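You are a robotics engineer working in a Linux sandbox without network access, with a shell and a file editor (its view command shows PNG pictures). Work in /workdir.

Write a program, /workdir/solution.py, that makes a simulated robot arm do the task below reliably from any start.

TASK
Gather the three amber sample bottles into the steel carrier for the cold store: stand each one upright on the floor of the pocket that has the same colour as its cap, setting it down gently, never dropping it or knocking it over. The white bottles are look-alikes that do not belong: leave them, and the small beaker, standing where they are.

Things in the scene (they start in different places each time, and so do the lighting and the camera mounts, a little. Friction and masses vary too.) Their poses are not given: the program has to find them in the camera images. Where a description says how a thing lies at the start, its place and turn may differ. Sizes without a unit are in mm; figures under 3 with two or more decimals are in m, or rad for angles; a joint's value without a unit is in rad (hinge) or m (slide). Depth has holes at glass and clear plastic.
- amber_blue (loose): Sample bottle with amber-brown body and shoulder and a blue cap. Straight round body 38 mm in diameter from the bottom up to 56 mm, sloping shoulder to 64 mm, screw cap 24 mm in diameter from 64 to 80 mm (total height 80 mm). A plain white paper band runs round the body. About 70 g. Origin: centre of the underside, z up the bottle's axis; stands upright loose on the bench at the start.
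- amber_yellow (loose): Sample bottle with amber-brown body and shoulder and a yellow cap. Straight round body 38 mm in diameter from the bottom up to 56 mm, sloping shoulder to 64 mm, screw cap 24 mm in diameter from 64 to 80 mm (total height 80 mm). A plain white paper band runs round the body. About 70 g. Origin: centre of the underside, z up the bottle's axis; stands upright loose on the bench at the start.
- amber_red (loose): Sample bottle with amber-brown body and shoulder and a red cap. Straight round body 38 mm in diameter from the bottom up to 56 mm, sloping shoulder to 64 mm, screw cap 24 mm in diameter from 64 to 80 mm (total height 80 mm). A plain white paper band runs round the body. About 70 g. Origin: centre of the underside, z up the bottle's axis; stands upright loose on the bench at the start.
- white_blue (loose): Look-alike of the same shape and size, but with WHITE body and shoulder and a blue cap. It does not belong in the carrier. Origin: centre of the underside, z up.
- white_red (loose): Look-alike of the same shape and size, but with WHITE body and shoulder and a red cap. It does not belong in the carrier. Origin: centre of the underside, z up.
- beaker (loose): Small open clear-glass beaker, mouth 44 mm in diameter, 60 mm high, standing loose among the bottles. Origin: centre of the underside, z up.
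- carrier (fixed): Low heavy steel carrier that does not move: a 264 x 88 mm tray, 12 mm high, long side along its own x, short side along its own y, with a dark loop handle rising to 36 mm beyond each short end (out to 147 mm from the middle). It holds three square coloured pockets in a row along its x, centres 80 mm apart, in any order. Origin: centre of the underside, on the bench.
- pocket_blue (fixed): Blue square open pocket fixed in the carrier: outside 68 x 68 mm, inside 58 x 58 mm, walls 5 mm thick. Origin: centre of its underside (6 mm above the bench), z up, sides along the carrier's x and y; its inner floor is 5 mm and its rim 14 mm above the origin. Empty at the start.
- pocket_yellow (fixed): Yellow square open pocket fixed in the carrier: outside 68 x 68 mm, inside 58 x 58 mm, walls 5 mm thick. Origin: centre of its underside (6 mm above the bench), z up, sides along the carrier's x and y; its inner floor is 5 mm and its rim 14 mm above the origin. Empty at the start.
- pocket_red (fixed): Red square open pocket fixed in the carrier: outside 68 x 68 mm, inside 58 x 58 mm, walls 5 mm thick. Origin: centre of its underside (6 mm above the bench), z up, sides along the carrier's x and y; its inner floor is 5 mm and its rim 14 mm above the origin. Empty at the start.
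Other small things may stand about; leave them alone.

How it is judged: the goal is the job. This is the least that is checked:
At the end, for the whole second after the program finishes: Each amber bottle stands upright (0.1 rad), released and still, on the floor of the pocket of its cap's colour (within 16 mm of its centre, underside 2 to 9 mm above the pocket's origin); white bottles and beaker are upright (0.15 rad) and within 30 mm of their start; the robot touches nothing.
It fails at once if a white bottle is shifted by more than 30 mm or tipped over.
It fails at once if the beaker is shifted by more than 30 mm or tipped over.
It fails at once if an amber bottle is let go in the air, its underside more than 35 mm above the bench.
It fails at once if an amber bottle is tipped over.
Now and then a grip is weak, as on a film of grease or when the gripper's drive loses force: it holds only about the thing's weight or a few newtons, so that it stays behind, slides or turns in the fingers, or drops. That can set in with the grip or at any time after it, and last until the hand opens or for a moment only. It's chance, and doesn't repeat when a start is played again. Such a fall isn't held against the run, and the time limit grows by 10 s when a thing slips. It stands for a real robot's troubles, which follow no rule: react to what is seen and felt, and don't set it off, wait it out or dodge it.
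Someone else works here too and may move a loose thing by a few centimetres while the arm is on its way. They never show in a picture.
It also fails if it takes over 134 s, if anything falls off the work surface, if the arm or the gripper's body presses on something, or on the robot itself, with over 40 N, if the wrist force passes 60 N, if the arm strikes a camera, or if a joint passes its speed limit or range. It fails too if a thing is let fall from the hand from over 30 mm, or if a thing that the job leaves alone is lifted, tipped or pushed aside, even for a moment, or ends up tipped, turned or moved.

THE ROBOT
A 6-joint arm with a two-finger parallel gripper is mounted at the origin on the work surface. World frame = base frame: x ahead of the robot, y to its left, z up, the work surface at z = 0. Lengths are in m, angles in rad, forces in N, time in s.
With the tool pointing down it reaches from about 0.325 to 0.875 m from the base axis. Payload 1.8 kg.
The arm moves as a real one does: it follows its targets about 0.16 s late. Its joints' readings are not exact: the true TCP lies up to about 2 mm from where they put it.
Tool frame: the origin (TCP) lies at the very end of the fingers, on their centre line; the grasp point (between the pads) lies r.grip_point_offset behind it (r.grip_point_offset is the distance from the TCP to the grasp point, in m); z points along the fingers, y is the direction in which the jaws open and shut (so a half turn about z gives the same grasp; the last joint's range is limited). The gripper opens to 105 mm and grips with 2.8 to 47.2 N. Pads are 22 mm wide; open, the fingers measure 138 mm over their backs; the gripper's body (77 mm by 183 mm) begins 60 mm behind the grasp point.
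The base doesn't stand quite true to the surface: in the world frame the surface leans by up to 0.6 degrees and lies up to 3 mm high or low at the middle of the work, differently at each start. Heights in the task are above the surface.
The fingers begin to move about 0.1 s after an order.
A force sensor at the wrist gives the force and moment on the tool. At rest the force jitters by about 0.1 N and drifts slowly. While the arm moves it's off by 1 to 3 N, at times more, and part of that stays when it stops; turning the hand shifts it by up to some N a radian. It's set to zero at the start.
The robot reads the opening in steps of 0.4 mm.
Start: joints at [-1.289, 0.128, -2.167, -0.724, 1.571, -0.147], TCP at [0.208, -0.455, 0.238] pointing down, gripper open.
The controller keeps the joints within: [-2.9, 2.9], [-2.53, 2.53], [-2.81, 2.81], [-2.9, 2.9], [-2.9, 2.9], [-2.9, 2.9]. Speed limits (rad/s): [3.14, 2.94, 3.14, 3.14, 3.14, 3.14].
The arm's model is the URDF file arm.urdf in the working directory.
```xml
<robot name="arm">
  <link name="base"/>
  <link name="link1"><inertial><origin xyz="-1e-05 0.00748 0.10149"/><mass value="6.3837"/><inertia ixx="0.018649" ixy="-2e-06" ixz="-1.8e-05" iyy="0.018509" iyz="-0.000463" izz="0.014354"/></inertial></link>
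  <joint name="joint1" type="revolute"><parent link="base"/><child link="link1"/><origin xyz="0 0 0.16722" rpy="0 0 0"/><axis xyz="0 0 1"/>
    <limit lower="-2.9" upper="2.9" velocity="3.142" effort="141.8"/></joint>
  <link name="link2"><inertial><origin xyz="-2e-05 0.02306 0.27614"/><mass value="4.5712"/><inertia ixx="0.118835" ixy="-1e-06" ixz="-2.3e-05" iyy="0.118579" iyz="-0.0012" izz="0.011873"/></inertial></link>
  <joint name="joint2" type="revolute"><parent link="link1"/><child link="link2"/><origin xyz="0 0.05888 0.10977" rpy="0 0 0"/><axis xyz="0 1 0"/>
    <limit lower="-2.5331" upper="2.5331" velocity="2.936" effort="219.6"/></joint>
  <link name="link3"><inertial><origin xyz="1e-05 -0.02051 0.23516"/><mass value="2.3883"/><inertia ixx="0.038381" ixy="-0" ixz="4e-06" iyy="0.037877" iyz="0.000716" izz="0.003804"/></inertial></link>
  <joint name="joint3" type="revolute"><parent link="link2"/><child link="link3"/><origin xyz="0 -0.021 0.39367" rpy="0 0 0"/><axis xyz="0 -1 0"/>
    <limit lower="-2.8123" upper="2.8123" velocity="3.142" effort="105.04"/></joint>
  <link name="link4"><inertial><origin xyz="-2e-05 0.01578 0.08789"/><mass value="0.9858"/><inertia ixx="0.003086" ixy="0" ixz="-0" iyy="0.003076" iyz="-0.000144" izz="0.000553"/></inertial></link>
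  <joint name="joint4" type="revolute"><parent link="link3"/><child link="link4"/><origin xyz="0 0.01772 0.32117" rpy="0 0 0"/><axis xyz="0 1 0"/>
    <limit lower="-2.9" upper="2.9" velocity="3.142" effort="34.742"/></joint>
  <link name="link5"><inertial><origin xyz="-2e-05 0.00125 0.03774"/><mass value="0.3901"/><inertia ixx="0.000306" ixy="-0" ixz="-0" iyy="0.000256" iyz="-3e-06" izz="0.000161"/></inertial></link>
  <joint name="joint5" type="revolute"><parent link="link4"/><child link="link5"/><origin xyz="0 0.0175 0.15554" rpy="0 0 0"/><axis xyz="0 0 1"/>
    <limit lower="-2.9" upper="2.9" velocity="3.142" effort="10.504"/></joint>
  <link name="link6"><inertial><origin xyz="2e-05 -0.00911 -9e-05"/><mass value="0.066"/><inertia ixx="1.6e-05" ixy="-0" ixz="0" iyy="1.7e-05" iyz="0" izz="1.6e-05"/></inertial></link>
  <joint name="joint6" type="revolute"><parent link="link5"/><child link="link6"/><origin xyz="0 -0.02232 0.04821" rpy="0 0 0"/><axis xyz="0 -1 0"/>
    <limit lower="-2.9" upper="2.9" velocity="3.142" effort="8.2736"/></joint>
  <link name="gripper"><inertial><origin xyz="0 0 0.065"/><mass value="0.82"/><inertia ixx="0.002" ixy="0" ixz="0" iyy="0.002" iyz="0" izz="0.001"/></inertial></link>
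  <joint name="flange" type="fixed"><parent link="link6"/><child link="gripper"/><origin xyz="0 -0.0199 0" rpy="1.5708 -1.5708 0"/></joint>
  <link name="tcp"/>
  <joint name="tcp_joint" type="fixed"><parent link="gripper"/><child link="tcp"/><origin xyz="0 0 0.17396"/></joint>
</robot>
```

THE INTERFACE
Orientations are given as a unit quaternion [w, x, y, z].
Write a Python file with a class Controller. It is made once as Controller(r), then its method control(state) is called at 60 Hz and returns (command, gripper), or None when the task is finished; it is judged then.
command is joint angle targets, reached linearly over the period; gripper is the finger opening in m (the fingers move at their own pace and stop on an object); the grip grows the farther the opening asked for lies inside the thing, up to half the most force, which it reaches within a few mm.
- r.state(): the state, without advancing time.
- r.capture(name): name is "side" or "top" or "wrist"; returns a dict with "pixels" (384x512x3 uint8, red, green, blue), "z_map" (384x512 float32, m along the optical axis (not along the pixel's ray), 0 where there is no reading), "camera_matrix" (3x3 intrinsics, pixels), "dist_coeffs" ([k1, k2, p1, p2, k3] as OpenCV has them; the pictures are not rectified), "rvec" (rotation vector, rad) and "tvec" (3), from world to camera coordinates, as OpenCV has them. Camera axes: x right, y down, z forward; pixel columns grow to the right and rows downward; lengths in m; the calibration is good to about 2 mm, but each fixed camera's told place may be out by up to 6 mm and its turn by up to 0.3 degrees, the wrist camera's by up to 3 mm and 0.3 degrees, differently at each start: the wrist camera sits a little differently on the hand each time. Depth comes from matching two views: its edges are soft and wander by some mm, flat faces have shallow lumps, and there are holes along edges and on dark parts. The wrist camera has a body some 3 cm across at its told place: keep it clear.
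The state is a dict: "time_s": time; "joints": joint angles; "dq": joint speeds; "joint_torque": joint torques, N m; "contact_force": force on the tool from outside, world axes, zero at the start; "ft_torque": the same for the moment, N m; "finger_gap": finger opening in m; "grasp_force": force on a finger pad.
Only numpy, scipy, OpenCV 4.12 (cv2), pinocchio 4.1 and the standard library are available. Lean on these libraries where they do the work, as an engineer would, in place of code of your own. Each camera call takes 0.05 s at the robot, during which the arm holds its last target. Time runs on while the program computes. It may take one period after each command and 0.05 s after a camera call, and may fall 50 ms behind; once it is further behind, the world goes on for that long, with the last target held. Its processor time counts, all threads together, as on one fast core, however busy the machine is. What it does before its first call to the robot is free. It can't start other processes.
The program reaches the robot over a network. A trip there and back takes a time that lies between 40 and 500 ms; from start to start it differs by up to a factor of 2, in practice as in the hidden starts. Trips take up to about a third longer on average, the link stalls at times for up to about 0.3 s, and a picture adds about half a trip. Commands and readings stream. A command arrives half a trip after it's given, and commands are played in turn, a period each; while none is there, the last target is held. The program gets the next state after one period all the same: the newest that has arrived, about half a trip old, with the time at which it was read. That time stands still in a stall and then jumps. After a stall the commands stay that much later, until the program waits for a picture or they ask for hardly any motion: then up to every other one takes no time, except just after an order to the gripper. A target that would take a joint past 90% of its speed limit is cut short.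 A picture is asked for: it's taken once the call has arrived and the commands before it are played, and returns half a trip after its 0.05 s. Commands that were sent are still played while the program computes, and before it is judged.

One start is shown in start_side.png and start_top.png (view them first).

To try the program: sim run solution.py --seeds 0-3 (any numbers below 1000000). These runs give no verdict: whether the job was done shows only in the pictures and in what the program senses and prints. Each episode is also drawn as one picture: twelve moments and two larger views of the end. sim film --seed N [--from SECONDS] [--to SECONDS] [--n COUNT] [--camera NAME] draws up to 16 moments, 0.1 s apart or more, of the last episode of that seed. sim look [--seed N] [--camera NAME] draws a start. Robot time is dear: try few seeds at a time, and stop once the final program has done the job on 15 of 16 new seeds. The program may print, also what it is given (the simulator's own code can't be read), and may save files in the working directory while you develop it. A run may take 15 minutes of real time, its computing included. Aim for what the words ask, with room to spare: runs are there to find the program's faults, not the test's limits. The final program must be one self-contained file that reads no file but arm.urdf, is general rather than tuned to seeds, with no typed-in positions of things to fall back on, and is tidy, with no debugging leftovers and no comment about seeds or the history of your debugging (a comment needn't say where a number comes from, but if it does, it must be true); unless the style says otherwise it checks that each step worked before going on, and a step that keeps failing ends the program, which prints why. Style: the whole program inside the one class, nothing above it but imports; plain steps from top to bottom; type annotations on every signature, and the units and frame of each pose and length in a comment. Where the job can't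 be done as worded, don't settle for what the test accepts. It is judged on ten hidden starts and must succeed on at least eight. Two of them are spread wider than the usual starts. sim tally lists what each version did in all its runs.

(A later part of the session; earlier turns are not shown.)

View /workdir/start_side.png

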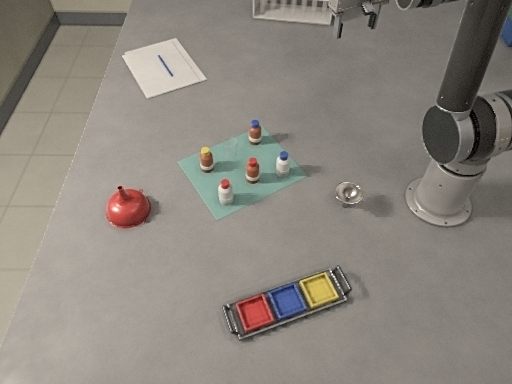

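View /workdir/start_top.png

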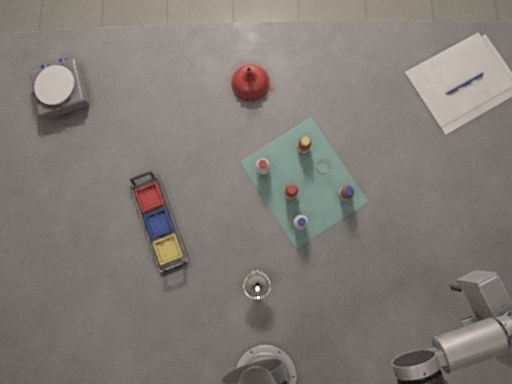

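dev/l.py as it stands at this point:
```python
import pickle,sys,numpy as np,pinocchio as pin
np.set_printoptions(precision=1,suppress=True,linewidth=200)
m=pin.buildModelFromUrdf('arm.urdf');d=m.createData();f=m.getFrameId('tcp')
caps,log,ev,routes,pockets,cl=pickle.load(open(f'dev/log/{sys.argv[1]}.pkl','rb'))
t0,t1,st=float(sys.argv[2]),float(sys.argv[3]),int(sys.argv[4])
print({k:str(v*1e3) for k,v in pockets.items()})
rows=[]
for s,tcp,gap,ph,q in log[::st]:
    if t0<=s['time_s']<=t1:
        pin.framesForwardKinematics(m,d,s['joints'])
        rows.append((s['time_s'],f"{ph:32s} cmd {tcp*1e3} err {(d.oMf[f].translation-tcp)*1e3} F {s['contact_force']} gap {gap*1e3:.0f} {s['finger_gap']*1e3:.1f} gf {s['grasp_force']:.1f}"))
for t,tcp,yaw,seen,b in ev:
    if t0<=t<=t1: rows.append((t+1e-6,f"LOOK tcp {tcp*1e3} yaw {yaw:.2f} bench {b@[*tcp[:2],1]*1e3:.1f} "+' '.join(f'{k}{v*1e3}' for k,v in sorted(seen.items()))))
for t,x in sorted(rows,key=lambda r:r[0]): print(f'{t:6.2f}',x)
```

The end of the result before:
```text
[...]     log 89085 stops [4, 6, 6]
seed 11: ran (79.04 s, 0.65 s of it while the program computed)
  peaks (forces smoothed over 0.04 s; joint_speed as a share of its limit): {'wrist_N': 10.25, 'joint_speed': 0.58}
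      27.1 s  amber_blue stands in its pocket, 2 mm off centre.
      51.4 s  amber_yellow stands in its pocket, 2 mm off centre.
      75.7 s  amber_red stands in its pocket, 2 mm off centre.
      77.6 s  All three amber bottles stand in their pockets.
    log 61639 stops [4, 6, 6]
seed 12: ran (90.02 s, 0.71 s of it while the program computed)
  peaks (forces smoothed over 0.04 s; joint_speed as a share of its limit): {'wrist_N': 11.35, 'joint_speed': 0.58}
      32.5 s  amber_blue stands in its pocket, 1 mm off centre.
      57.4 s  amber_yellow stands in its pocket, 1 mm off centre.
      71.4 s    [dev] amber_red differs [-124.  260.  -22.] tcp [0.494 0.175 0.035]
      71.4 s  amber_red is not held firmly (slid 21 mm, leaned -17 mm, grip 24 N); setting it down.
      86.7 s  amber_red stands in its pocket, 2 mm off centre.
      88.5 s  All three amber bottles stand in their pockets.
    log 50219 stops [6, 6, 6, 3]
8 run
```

```bash
cd /workdir; python3 dev/l.py 35669 61 73 9 | cut -c1-230; echo; python3 dev/l.py 50219 66.5 76 9 | cut -c1-200; sim film --seed 5 --from 63 --to 71 --n 12 --camera wrist;  sim film --seed 12 --from 68 --to 75 --n 12 --camera wrist
```

```text
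{'red': '[464.5 213.7   9.1]', 'yellow': '[384.9 232.    9.4]', 'blue': '[544.3 196.    9.2]'}
 61.00 deliver/carry/move/glide         cmd [404.9 -90.9  29. ] err [0.  0.1 0. ] F [-1.2 -1.9 -0.8] gap 28 37.2 gf 23.6
 61.15 deliver/carry/move/glide         cmd [404.9 -90.9  29. ] err [0.  0.1 0. ] F [ 0.5 -1.1  0. ] gap 28 37.2 gf 23.6
 61.30 deliver/carry/move/glide         cmd [404.9 -90.9  29. ] err [0.  0.1 0. ] F [-0.  -1.7 -0.3] gap 28 37.2 gf 23.6
 61.45 deliver/carry/move/glide         cmd [404.9 -90.9  29. ] err [0.  0.1 0. ] F [-1.3 -0.1 -1.4] gap 28 37.2 gf 23.6
 61.61 deliver/carry/move/settle        cmd [404.9 -90.9  29. ] err [0.  0.1 0. ] F [-1.2 -0.9  0.3] gap 28 37.2 gf 23.6
 61.94 LOOK tcp [404.9 -90.9  29. ] yaw 0.06 bench -2.9 amber_yellow[406.  -91.    9.9] white_red[500.4 -59.8  -2.7]
 62.00 deliver/carry/move/glide         cmd [404.9 -90.9  29. ] err [0. 0. 0.] F [-0.5 -0.8 -0.9] gap 28 37.2 gf 23.6
 62.15 deliver/carry/move/glide         cmd [404.6 -85.7  29.3] err [ 0.4 -5.2 -0.2] F [-0.6 -0.8 -0.7] gap 28 37.2 gf 23.6
 62.31 deliver/carry/move/glide         cmd [403.4 -67.4  30.2] err [  1.5 -23.5  -1.1] F [-0.7 -1.4 -0.9] gap 28 37.2 gf 23.6
 62.46 deliver/carry/move/glide         cmd [402.1 -45.1  31.3] err [  2.5 -40.5  -1.7] F [-0.5 -1.3 -0.7] gap 28 37.2 gf 23.6
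 62.60 deliver/carry/move/glide         cmd [400.7 -22.8  32.4] err [  2.9 -47.   -2.2] F [-1.1 -1.4 -1.4] gap 28 37.2 gf 23.6
 62.75 deliver/carry/move/glide         cmd [399.3  -0.6  33.5] err [  2.8 -47.3  -2.6] F [ 0.2 -0.8 -1. ] gap 28 37.2 gf 23.6
 62.90 deliver/carry/move/glide         cmd [397.9  21.7  34.5] err [  2.6 -47.2  -3. ] F [-0.1 -2.3 -0.1] gap 28 37.2 gf 23.6
 63.05 deliver/carry/move/glide         cmd [396.5  44.   35.6] err [  1.9 -47.2  -3.9] F [-0.3 -1.2  0.2] gap 28 37.2 gf 23.6
 63.21 deliver/carry/move/glide         cmd [395.2  66.3  36.7] err [  1.  -45.9  -5.3] F [-0.8 -0.8  0. ] gap 28 37.2 gf 23.6
 63.36 deliver/carry/move/glide         cmd [393.8  88.6  37.8] err [  1.3 -46.1  -5.2] F [ 0.1 -0.4 -1.9] gap 28 37.2 gf 23.6
 63.50 deliver/carry/move/glide         cmd [392.4 110.9  38.9] err [ -0.2 -47.4  -5.1] F [ 0.5 -0.4 -0.1] gap 28 37.2 gf 23.6
 63.66 deliver/carry/move/glide         cmd [391.  133.1  40. ] err [ -3.  -46.4  -5.7] F [-0.9 -1.9 -2. ] gap 28 37.2 gf 23.6
 63.81 deliver/carry/move/glide         cmd [389.9 151.5  40.9] err [ -3.2 -42.7  -5.6] F [-0.7 -0.4 -1.1] gap 28 37.2 gf 23.6
 63.94 deliver/carry/move/glide         cmd [389.6 156.6  41.2] err [ -4.1 -28.5  -5. ] F [-0.8 -0.3 -1.4] gap 28 37.2 gf 23.6
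 64.10 deliver/carry/move/settle        cmd [389.6 156.7  41.2] err [-5.  -8.9 -4. ] F [-0.9 -0.4 -0.9] gap 28 37.2 gf 23.6
 64.25 deliver/carry/move/settle        cmd [389.6 156.7  41.2] err [-2.5 -1.1 -1.6] F [-0.4 -0.9 -1.5] gap 28 37.2 gf 23.6
 64.39 deliver/carry/move/settle        cmd [389.6 156.7  41.2] err [-1.1 -0.3 -0.6] F [-0.4 -0.5 -1.1] gap 28 37.2 gf 23.6
 64.72 LOOK tcp [389.6 156.7  41.2] yaw 0.06 bench -1.0 amber_red[465.6 211.7  10.7] amber_yellow[390.  156.2  21.7]
 64.81 deliver/set_down/move/glide      cmd [389.6 156.7  40.9] err [-0.1 -0.1  0.2] F [-0.7 -1.  -0.9] gap 28 37.2 gf 23.6
 64.96 deliver/set_down/move/glide      cmd [389.6 156.7  37.7] err [-0.  -0.1  3.4] F [-0.6 -0.7 -1. ] gap 28 37.2 gf 23.6
 65.12 deliver/set_down/move/glide      cmd [389.6 156.7  33.3] err [ 0.1 -0.1  7.9] F [-0.7 -0.8 -0.9] gap 28 37.2 gf 23.6
 65.25 deliver/set_down/move/glide      cmd [389.6 156.7  28.8] err [ 0.6  0.  11.6] F [-0.8 -1.1 -0.4] gap 28 37.2 gf 23.6
 65.42 deliver/set_down/move/glide      cmd [389.6 156.7  24.5] err [ 0.2 -0.   9.6] F [ 0.3 -0.8  0.1] gap 28 37.2 gf 23.6
 65.57 deliver/set_down/move/glide      cmd [389.6 156.7  22.9] err [-0.3 -0.2  5.7] F [-0.8 -1.1 -0.4] gap 28 37.2 gf 23.6
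 65.72 deliver/set_down/move/settle     cmd [389.6 156.7  22.9] err [-0.2 -0.1  1.8] F [-1.2 -1.6 -0.9] gap 28 37.2 gf 23.6
 65.86 deliver/set_down/move/settle     cmd [389.6 156.7  22.9] err [-0.4 -0.2 -0.3] F [-0.6 -0.9 -1. ] gap 28 37.2 gf 23.6
 66.00 deliver/set_down/glide           cmd [389.6 156.7  22.8] err [-0.1 -0.1 -0. ] F [-0.7 -0.9 -0.7] gap 28 37.2 gf 23.6
 66.16 deliver/set_down/glide           cmd [389.6 156.7  22.3] err [-0.  -0.1  0.5] F [-0.5 -0.8 -0.8] gap 28 37.2 gf 23.6
 66.31 deliver/set_down/glide           cmd [389.6 156.7  21.7] err [ 0.1 -0.1  1.2] F [-0.4 -0.7 -0.8] gap 28 37.2 gf 23.6
 66.47 deliver/set_down/glide           cmd [389.6 156.7  21.1] err [ 0.2 -0.   1.7] F [-0.9 -0.9 -0.6] gap 28 37.2 gf 23.6
 66.62 deliver/set_down/glide           cmd [389.6 156.7  20.5] err [-0.2 -0.1  1.2] F [-0.4 -1.  -0.8] gap 28 37.2 gf 23.6
 66.76 deliver/set_down/glide           cmd [389.6 156.7  19.9] err [ 0.2 -0.1  1.3] F [-0.3 -0.9 -1. ] gap 28 37.2 gf 23.6
 66.91 deliver/set_down/glide           cmd [389.6 156.7  19.3] err [ 0.3 -0.   1.3] F [-0.6 -0.8 -1. ] gap 28 37.2 gf 23.6
 67.07 deliver/set_down/glide           cmd [389.6 156.7  18.7] err [ 0.1 -0.1  1.3] F [-0.6 -1.  -1. ] gap 28 37.2 gf 23.6
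 67.22 deliver/set_down/glide           cmd [389.6 156.7  18.2] err [-0.2  0.1  1.2] F [-0.8 -0.6 -0.9] gap 28 37.2 gf 23.6
 67.36 deliver/set_down/glide           cmd [389.6 156.7  17.6] err [-0.5  0.4  1.2] F [-0.5 -0.8 -0.8] gap 28 37.2 gf 23.6
 67.50 deliver/set_down/glide           cmd [389.6 156.7  17.5] err [0.2 0.5 1. ] F [-1.  -1.   1.3] gap 28 37.2 gf 23.6
 67.65 deliver/set_down/glide           cmd [389.6 156.7  18.4] err [0.7 0.6 0. ] F [-2.2 -1.2  7.9] gap 28 37.2 gf 23.6
 67.80 deliver/set_fingers              cmd [389.6 156.7  18.5] err [ 0.8  0.7 -0.1] F [-2.6 -1.4  9. ] gap 56 37.2 gf 23.6
 67.96 deliver/set_fingers              cmd [389.6 156.7  18.5] err [ 0.8  0.7 -0.1] F [-2.5 -1.4  9. ] gap 56 37.2 gf 23.6
 68.12 deliver/set_fingers              cmd [389.6 156.7  18.5] err [ 1.2 -1.8 -0.1] F [ -3.9 -25.5  11.3] gap 56 48.9 gf 12.3
 68.27 deliver/set_fingers              cmd [389.6 156.7  18.5] err [ 1.7 -4.4 -0. ] F [-14.3 -46.6  32.6] gap 56 55.3 gf 24.6
 68.63 LOOK tcp [389.6 156.7  18.5] yaw 0.06 bench 3.8 amber_yellow[392.1 157.   -0.9]
 68.66 deliver/grip/move/glide          cmd [389.6 156.7  18.5] err [ 1.7 -4.6 -0.1] F [-14.7 -47.6  33.7] gap 56 55.6 gf 25.1
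 68.82 deliver/grip/move/glide          cmd [390.6 156.8  22.2] err [ 0.7 -4.7 -3.7] F [-14.7 -47.7  33.6] gap 56 55.6 gf 25.1
 68.97 deliver/grip/move/glide          cmd [392.  157.   27.1] err [-0.8 -4.9 -8.6] F [-14.9 -47.5  33.7] gap 56 55.6 gf 25.1
 69.12 deliver/grip/move/settle         cmd [392.1 157.   27.3] err [-1.4 -5.  -8. ] F [  5.3 -37.   -1.2] gap 56 55.6 gf 16.9
 69.27 deliver/grip/move/settle         cmd [392.1 157.   27.3] err [-1.4 -0.2 -3.7] F [-1.8  0.4 -0.1] gap 56 56.0 gf 0.0
 69.42 deliver/grip/move/settle         cmd [392.1 157.   27.3] err [-0.4  0.  -1.5] F [-0.7 -1.   0.1] gap 56 56.0 gf 0.0
 69.58 deliver/grip/move/settle         cmd [392.1 157.   27.3] err [-0.4  0.3 -0.9] F [-0.5 -0.9 -0.6] gap 56 56.0 gf 0.0
 69.72 deliver/set_fingers              cmd [392.1 157.   27.3] err [-0.2  0.5 -0.3] F [-0.7 -0.8 -0. ] gap 56 56.0 gf 0.0
 69.87 deliver/grip/move/glide          cmd [392.1 157.   27.3] err [-0.1  0.6 -0.1] F [-0.5 -1.  -0.1] gap 56 56.0 gf 0.0
 70.13 LOOK tcp [392.1 157.   27.3] yaw 0.06 bench 0.4 amber_red[465.4 212.5  10.8] amber_yellow[390.6 155.9  -0.9]
 70.28 deliver/grip/move/glide          cmd [391.5 156.6  27.3] err [0.4 1.1 0. ] F [-0.6 -0.9 -0.1] gap 56 56.0 gf 0.0
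 70.43 deliver/grip/move/glide          cmd [390.6 155.9  27.4] err [ 1.3  1.8 -0. ] F [-0.8 -0.9 -0.1] gap 56 56.0 gf 0.0
 70.57 deliver/grip/move/settle         cmd [390.6 155.9  27.4] err [ 1.4  1.8 -0. ] F [-0.5 -0.9 -0.1] gap 56 56.0 gf 0.0
 70.73 deliver/grip/move/settle         cmd [390.6 155.9  27.4] err [ 1.7  1.  -0. ] F [-0.6 -0.8 -0.2] gap 56 56.0 gf 0.0
 70.88 deliver/grip/move/settle         cmd [390.6 155.9  27.4] err [1.7 0.5 0.4] F [-0.9 -0.8  0.1] gap 56 56.0 gf 0.0
 71.03 deliver/grip/move/settle         cmd [390.6 155.9  27.4] err [0.8 0.2 0.4] F [-0.8 -0.9 -0. ] gap 56 56.0 gf 0.0
 71.30 LOOK tcp [390.6 155.9  27.4] yaw 0.06 bench 1.0 amber_red[465.5 212.   10.8] amber_yellow[390.2 157.1  -0.9]
 71.42 deliver/grip/set_fingers         cmd [390.6 155.9  27.4] err [0.4 0.1 0.6] F [-0.6 -0.9 -0.1] gap 28 56.0 gf 0.0
 71.58 deliver/grip/set_fingers         cmd [390.6 155.9  27.4] err [0.4 0.1 0.6] F [-0.7 -0.9 -0.2] gap 28 50.8 gf 0.0
 71.73 deliver/grip/set_fingers         cmd [390.6 155.9  27.4] err [0.4 0.1 0.6] F [-0.7 -0.9 -0.2] gap 28 37.2 gf 23.6
 71.88 deliver/carry/move/glide         cmd [390.6 155.9  27.4] err [0.4 0.1 0.6] F [-0.8 -0.9 -0.3] gap 28 37.2 gf 23.6
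 72.02 deliver/carry/move/glide         cmd [390.6 155.9  31.4] err [ 0.4  0.1 -3.4] F [-0.5 -0.8 -0.3] gap 28 37.2 gf 23.6
 72.18 deliver/carry/move/glide         cmd [390.6 155.9  40.6] err [  0.4   0.1 -12.6] F [-0.7 -0.8 -0.4] gap 28 37.2 gf 23.6
 72.33 deliver/carry/move/glide         cmd [390.6 155.9  42.9] err [ -1.2  -0.2 -14.2] F [-0.2 -0.8 -1. ] gap 28 37.2 gf 23.6
 72.48 deliver/carry/move/settle        cmd [390.6 155.9  42.9] err [-0.2  0.  -4.3] F [-0.5 -0.5  0.1] gap 28 37.2 gf 23.6
 72.63 deliver/carry/move/settle        cmd [390.6 155.9  42.9] err [1.4 0.3 1.6] F [-1.1 -0.9 -0.6] gap 28 37.2 gf 23.6
 72.98 LOOK tcp [390.6 155.9  42.9] yaw 0.06 bench -1.1 amber_red[465.8 211.7  10.7] amber_yellow[390.6 154.2  14.9]

{'red': '[513.9 244.9  13. ]', 'yellow': '[359.8 297.4  11.7]', 'blue': '[436.8 271.   12.1]'}
 66.70 LOOK tcp [ 632.8 -164.8   37.2] yaw 0.39 bench 5.5 amber_red[ 633.1 -163.8   20.3] beaker[ 723.2 -143.8    5.9]
 66.81 deliver/carry/move/glide         cmd [ 632.6 -164.3   37.2] err [ 0.4 -1.2  0.6] F [ 0.1 -0.3 -0.5] gap 28 37.2 gf 23.6
 66.94 deliver/carry/move/glide         cmd [ 629.  -155.4   37.1] err [  4.  -10.1   0.6] F [-0.1 -0.2 -0.5] gap 28 37.2 gf 23.6
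 67.10 deliver/carry/move/glide         cmd [ 621.1 -136.1   37. ] err [ 11.5 -29.    0.4] F [ 0.2 -0.8 -0. ] gap 28 37.2 gf 23.6
 67.26 deliver/carry/move/glide         cmd [ 612.6 -115.4   36.8] err [ 14.2 -41.3  -4.3] F [ 0.5 -0.4 -2. ] gap 28 37.2 gf 23.6
 67.40 deliver/carry/move/glide         cmd [604.2 -94.8  36.7] err [ 17.1 -46.3  -3.1] F [-0.3 -1.3  0.3] gap 28 37.2 gf 23.6
 67.56 deliver/carry/move/glide         cmd [595.7 -74.1  36.6] err [ 18.5 -45.6  -0.2] F [ 0.9 -0.6 -0.2] gap 28 37.2 gf 23.6
 67.70 deliver/carry/move/glide         cmd [587.3 -53.4  36.4] err [ 19.3 -46.9   0.2] F [ 1.3 -0.3 -0.2] gap 28 37.2 gf 23.6
 67.85 deliver/carry/move/glide         cmd [578.9 -32.7  36.3] err [ 19.3 -47.1   0.2] F [-0.   0.3 -1.4] gap 28 37.2 gf 23.6
 68.01 deliver/carry/move/glide         cmd [570.5 -12.2  36.1] err [ 18.8 -45.9   0.2] F [-0.1  0.5 -1. ] gap 28 37.2 gf 23.6
 68.15 deliver/carry/move/glide         cmd [564.5   2.4  36. ] err [ 16.9 -41.    0.3] F [-0.7 -1.4 -1.5] gap 28 37.2 gf 23.6
 68.30 deliver/carry/move/glide         cmd [563.4   5.2  36. ] err [  9.6 -23.2   0.2] F [ 0.  -0.7 -0.4] gap 28 37.2 gf 23.6
 68.46 deliver/carry/move/settle        cmd [563.4   5.2  36. ] err [ 2.6 -5.8  0.1] F [-0.4 -0.3  0. ] gap 28 37.2 gf 23.6
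 68.61 deliver/carry/move/settle        cmd [563.4   5.2  36. ] err [ 0.4 -0.3  0.1] F [ 0.2 -0.4 -0.7] gap 28 37.2 gf 23.6
 69.03 LOOK tcp [563.4   5.2  36. ] yaw 0.39 bench 4.2 amber_red[564.    5.5  18.4]
 69.15 deliver/carry/move/glide         cmd [562.8   6.5  36. ] err [ 0.6 -1.4 -0. ] F [ 0.4 -0.4 -0.5] gap 28 37.2 gf 23.6
 69.32 deliver/carry/move/glide         cmd [558.   18.3  35.9] err [  5.4 -13.2   0.1] F [ 0.4 -0.5 -0.7] gap 28 37.2 gf 23.6
 69.47 deliver/carry/move/glide         cmd [549.8  38.5  35.8] err [ 13.  -32.8  -0.1] F [ 0.3 -0.9 -0.7] gap 28 37.2 gf 23.6
 69.61 deliver/carry/move/glide         cmd [541.3  59.1  35.7] err [ 18.5 -45.8   0.1] F [-0.3 -0.6 -0.1] gap 28 37.2 gf 23.6
 69.73 deliver/carry/move/glide         cmd [532.9  79.8  35.6] err [ 21.1 -51.8   0.4] F [ 1.   0.  -1.1] gap 28 37.2 gf 23.6
 69.91 deliver/carry/move/glide         cmd [524.4 100.5  35.4] err [ 19.9 -48.2   0.5] F [ 0.8  0.3 -0.2] gap 28 37.2 gf 23.6
 70.07 deliver/carry/move/glide         cmd [516.  121.1  35.3] err [ 21.  -50.7   0.4] F [0.5 0.9 0.2] gap 28 37.2 gf 23.6
 70.22 deliver/carry/move/glide         cmd [507.5 141.8  35.2] err [ 21.9 -53.5   0.3] F [ 1.3  0.3 -0.2] gap 28 37.2 gf 23.6
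 70.36 deliver/carry/move/glide         cmd [499.3 162.   35. ] err [ 23.4 -56.9   0.4] F [1.4 0.6 0. ] gap 28 37.2 gf 23.6
 70.52 deliver/carry/move/glide         cmd [494.5 173.8  35. ] err [ 19.3 -47.1   0.3] F [ 1.  -0.5 -0.4] gap 28 37.2 gf 23.6
 70.60 deliver/carry/move/glide         cmd [493.9 175.1  34.9] err [ 15.2 -36.9   0.2] F [-0.6 -1.2 -1. ] gap 28 37.2 gf 23.6
 70.82 deliver/carry/move/settle        cmd [493.9 175.1  34.9] err [ 3.9 -9.4  0.1] F [ 0.4 -0.6 -0.6] gap 28 37.2 gf 23.6
 70.96 deliver/carry/move/settle        cmd [493.9 175.1  34.9] err [ 0.7 -1.7  0. ] F [ 0.3  0.  -0.1] gap 28 37.2 gf 23.6
 71.36 LOOK tcp [493.9 175.1  34.9] yaw 0.39 bench 3.7 amber_red[440.1 265.4  -4.1]
 71.40 deliver/set_down/glide           cmd [493.9 175.1  34.9] err [ 0.1 -0.2  0. ] F [ 0.3 -0.3 -0.7] gap 28 37.2 gf 23.6
 71.56 deliver/set_down/glide           cmd [493.9 175.1  34.6] err [ 0.  -0.1  0.3] F [ 0.3 -0.4 -0.6] gap 28 37.2 gf 23.6
 71.71 deliver/set_down/glide           cmd [493.9 175.1  34.1] err [ 0.  -0.   0.9] F [ 0.3 -0.1 -0.4] gap 28 37.2 gf 23.6
 71.86 deliver/set_down/glide           cmd [493.9 175.1  33.5] err [ 0.  -0.   1.5] F [ 0.2 -0.2 -0.7] gap 28 37.2 gf 23.6
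 72.01 deliver/set_down/glide           cmd [493.9 175.1  32.9] err [0.5 0.1 2.6] F [ 0.3 -0.3 -0.5] gap 28 37.2 gf 23.6
 72.16 deliver/set_down/glide           cmd [493.9 175.1  32.3] err [0.9 0.2 3.5] F [ 0.3 -0.1 -0.4] gap 28 37.2 gf 23.6
 72.31 deliver/set_down/glide           cmd [493.9 175.1  31.7] err [1.2 0.2 4.2] F [ 0.1 -0.3 -0.6] gap 28 37.2 gf 23.6
 72.45 deliver/set_down/glide           cmd [493.9 175.1  31.1] err [0.4 0.1 2.8] F [-0.1 -0.1 -0.2] gap 28 37.2 gf 23.6
 72.61 deliver/set_down/glide           cmd [493.9 175.1  30.9] err [-0.3 -0.1  1. ] F [ 0.4 -0.4 -0.9] gap 28 37.2 gf 23.6
 72.76 deliver/set_fingers              cmd [493.9 175.1  30.9] err [-0.5 -0.1  0.2] F [ 0.2  0.1 -0.2] gap 56 37.2 gf 23.6
 72.90 deliver/set_fingers              cmd [493.9 175.1  30.9] err [-0.6 -0.1 -0.2] F [ 0.3 -0.4 -0.5] gap 56 37.2 gf 23.6
 73.05 deliver/set_fingers              cmd [493.9 175.1  30.9] err [-0.5 -0.1 -0.2] F [ 0.3 -0.3 -0.1] gap 56 45.1 gf 0.0
 73.21 deliver/set_fingers              cmd [493.9 175.1  30.9] err [-0.5 -0.1 -0.2] F [ 0.2 -0.2  0.2] gap 56 55.6 gf 0.0
 73.62 LOOK tcp [493.9 175.1  30.9] yaw 0.39 bench 3.2 amber_red[490.7 179.3   2.2]
 73.67 deliver/grip/move/glide          cmd [493.9 175.2  30.9] err [-0.5 -0.1 -0.2] F [ 0.3 -0.3  0.1] gap 56 56.0 gf 0.0
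 73.80 deliver/grip/move/glide          cmd [492.2 177.4  31. ] err [ 1.3 -2.4 -0.2] F [ 0.3 -0.3  0.3] gap 56 56.0 gf 0.0
 73.96 deliver/grip/move/glide          cmd [490.7 179.3  31. ] err [ 2.7 -4.3 -0.2] F [ 0.2 -0.2  0.1] gap 56 56.0 gf 0.0
 74.12 deliver/grip/move/settle         cmd [490.7 179.3  31. ] err [ 2.1 -2.6 -0.2] F [-0.1 -0.8 -0.5] gap 56 56.0 gf 0.0
 74.27 deliver/grip/move/settle         cmd [490.7 179.3  31. ] err [1.9 0.1 0.5] F [-0.3 -0.6  0.4] gap 56 56.0 gf 0.0
 74.41 deliver/grip/move/settle         cmd [490.7 179.3  31. ] err [1.8 0.5 0.6] F [ 0.2 -0.2  0. ] gap 56 56.0 gf 0.0
 74.57 deliver/grip/move/settle         cmd [490.7 179.3  31. ] err [1.  0.3 0.2] F [ 0.3 -0.   0. ] gap 56 56.0 gf 0.0
 74.89 LOOK tcp [490.7 179.3  31. ] yaw 0.39 bench 2.8 amber_red[491.1 179.2   2.2]
 75.01 deliver/grip/set_fingers         cmd [490.7 179.3  31. ] err [-0.1  0.1 -0.3] F [ 0.3 -0.2  0.3] gap 28 56.0 gf 0.0
 75.15 deliver/grip/set_fingers         cmd [490.7 179.3  31. ] err [-0.2  0.1 -0.4] F [ 0.2 -0.3  0.1] gap 28 56.0 gf 0.0
 75.31 deliver/grip/set_fingers         cmd [490.7 179.3  31. ] err [-0.2  0.1 -0.4] F [0.2 0.4 0.5] gap 28 37.2 gf 23.6
 75.46 deliver/carry/move/glide         cmd [490.7 179.3  31. ] err [-0.2  0.1 -0.4] F [ 0.3 -0.1  0.4] gap 28 37.2 gf 23.6
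 75.61 deliver/carry/move/glide         cmd [490.7 179.3  32.6] err [-0.2  0.1 -2. ] F [ 0.4 -0.1  0.4] gap 28 37.2 gf 23.6
 75.76 deliver/carry/move/glide         cmd [490.7 179.3  41. ] err [ -0.2   0.1 -10.3] F [ 0.4 -0.2  0.3] gap 28 37.2 gf 23.6
 75.91 deliver/carry/move/glide         cmd [490.7 179.3  45.6] err [ -0.1   0.1 -14.7] F [-0.1 -0.  -1.3] gap 28 37.2 gf 23.6
picture: /workdir/pics/part_3_5.png
picture: /workdir/pics/part_4_12.png
```

View /workdir/pics/part_3_5.png

View /workdir/pics/part_4_12.png

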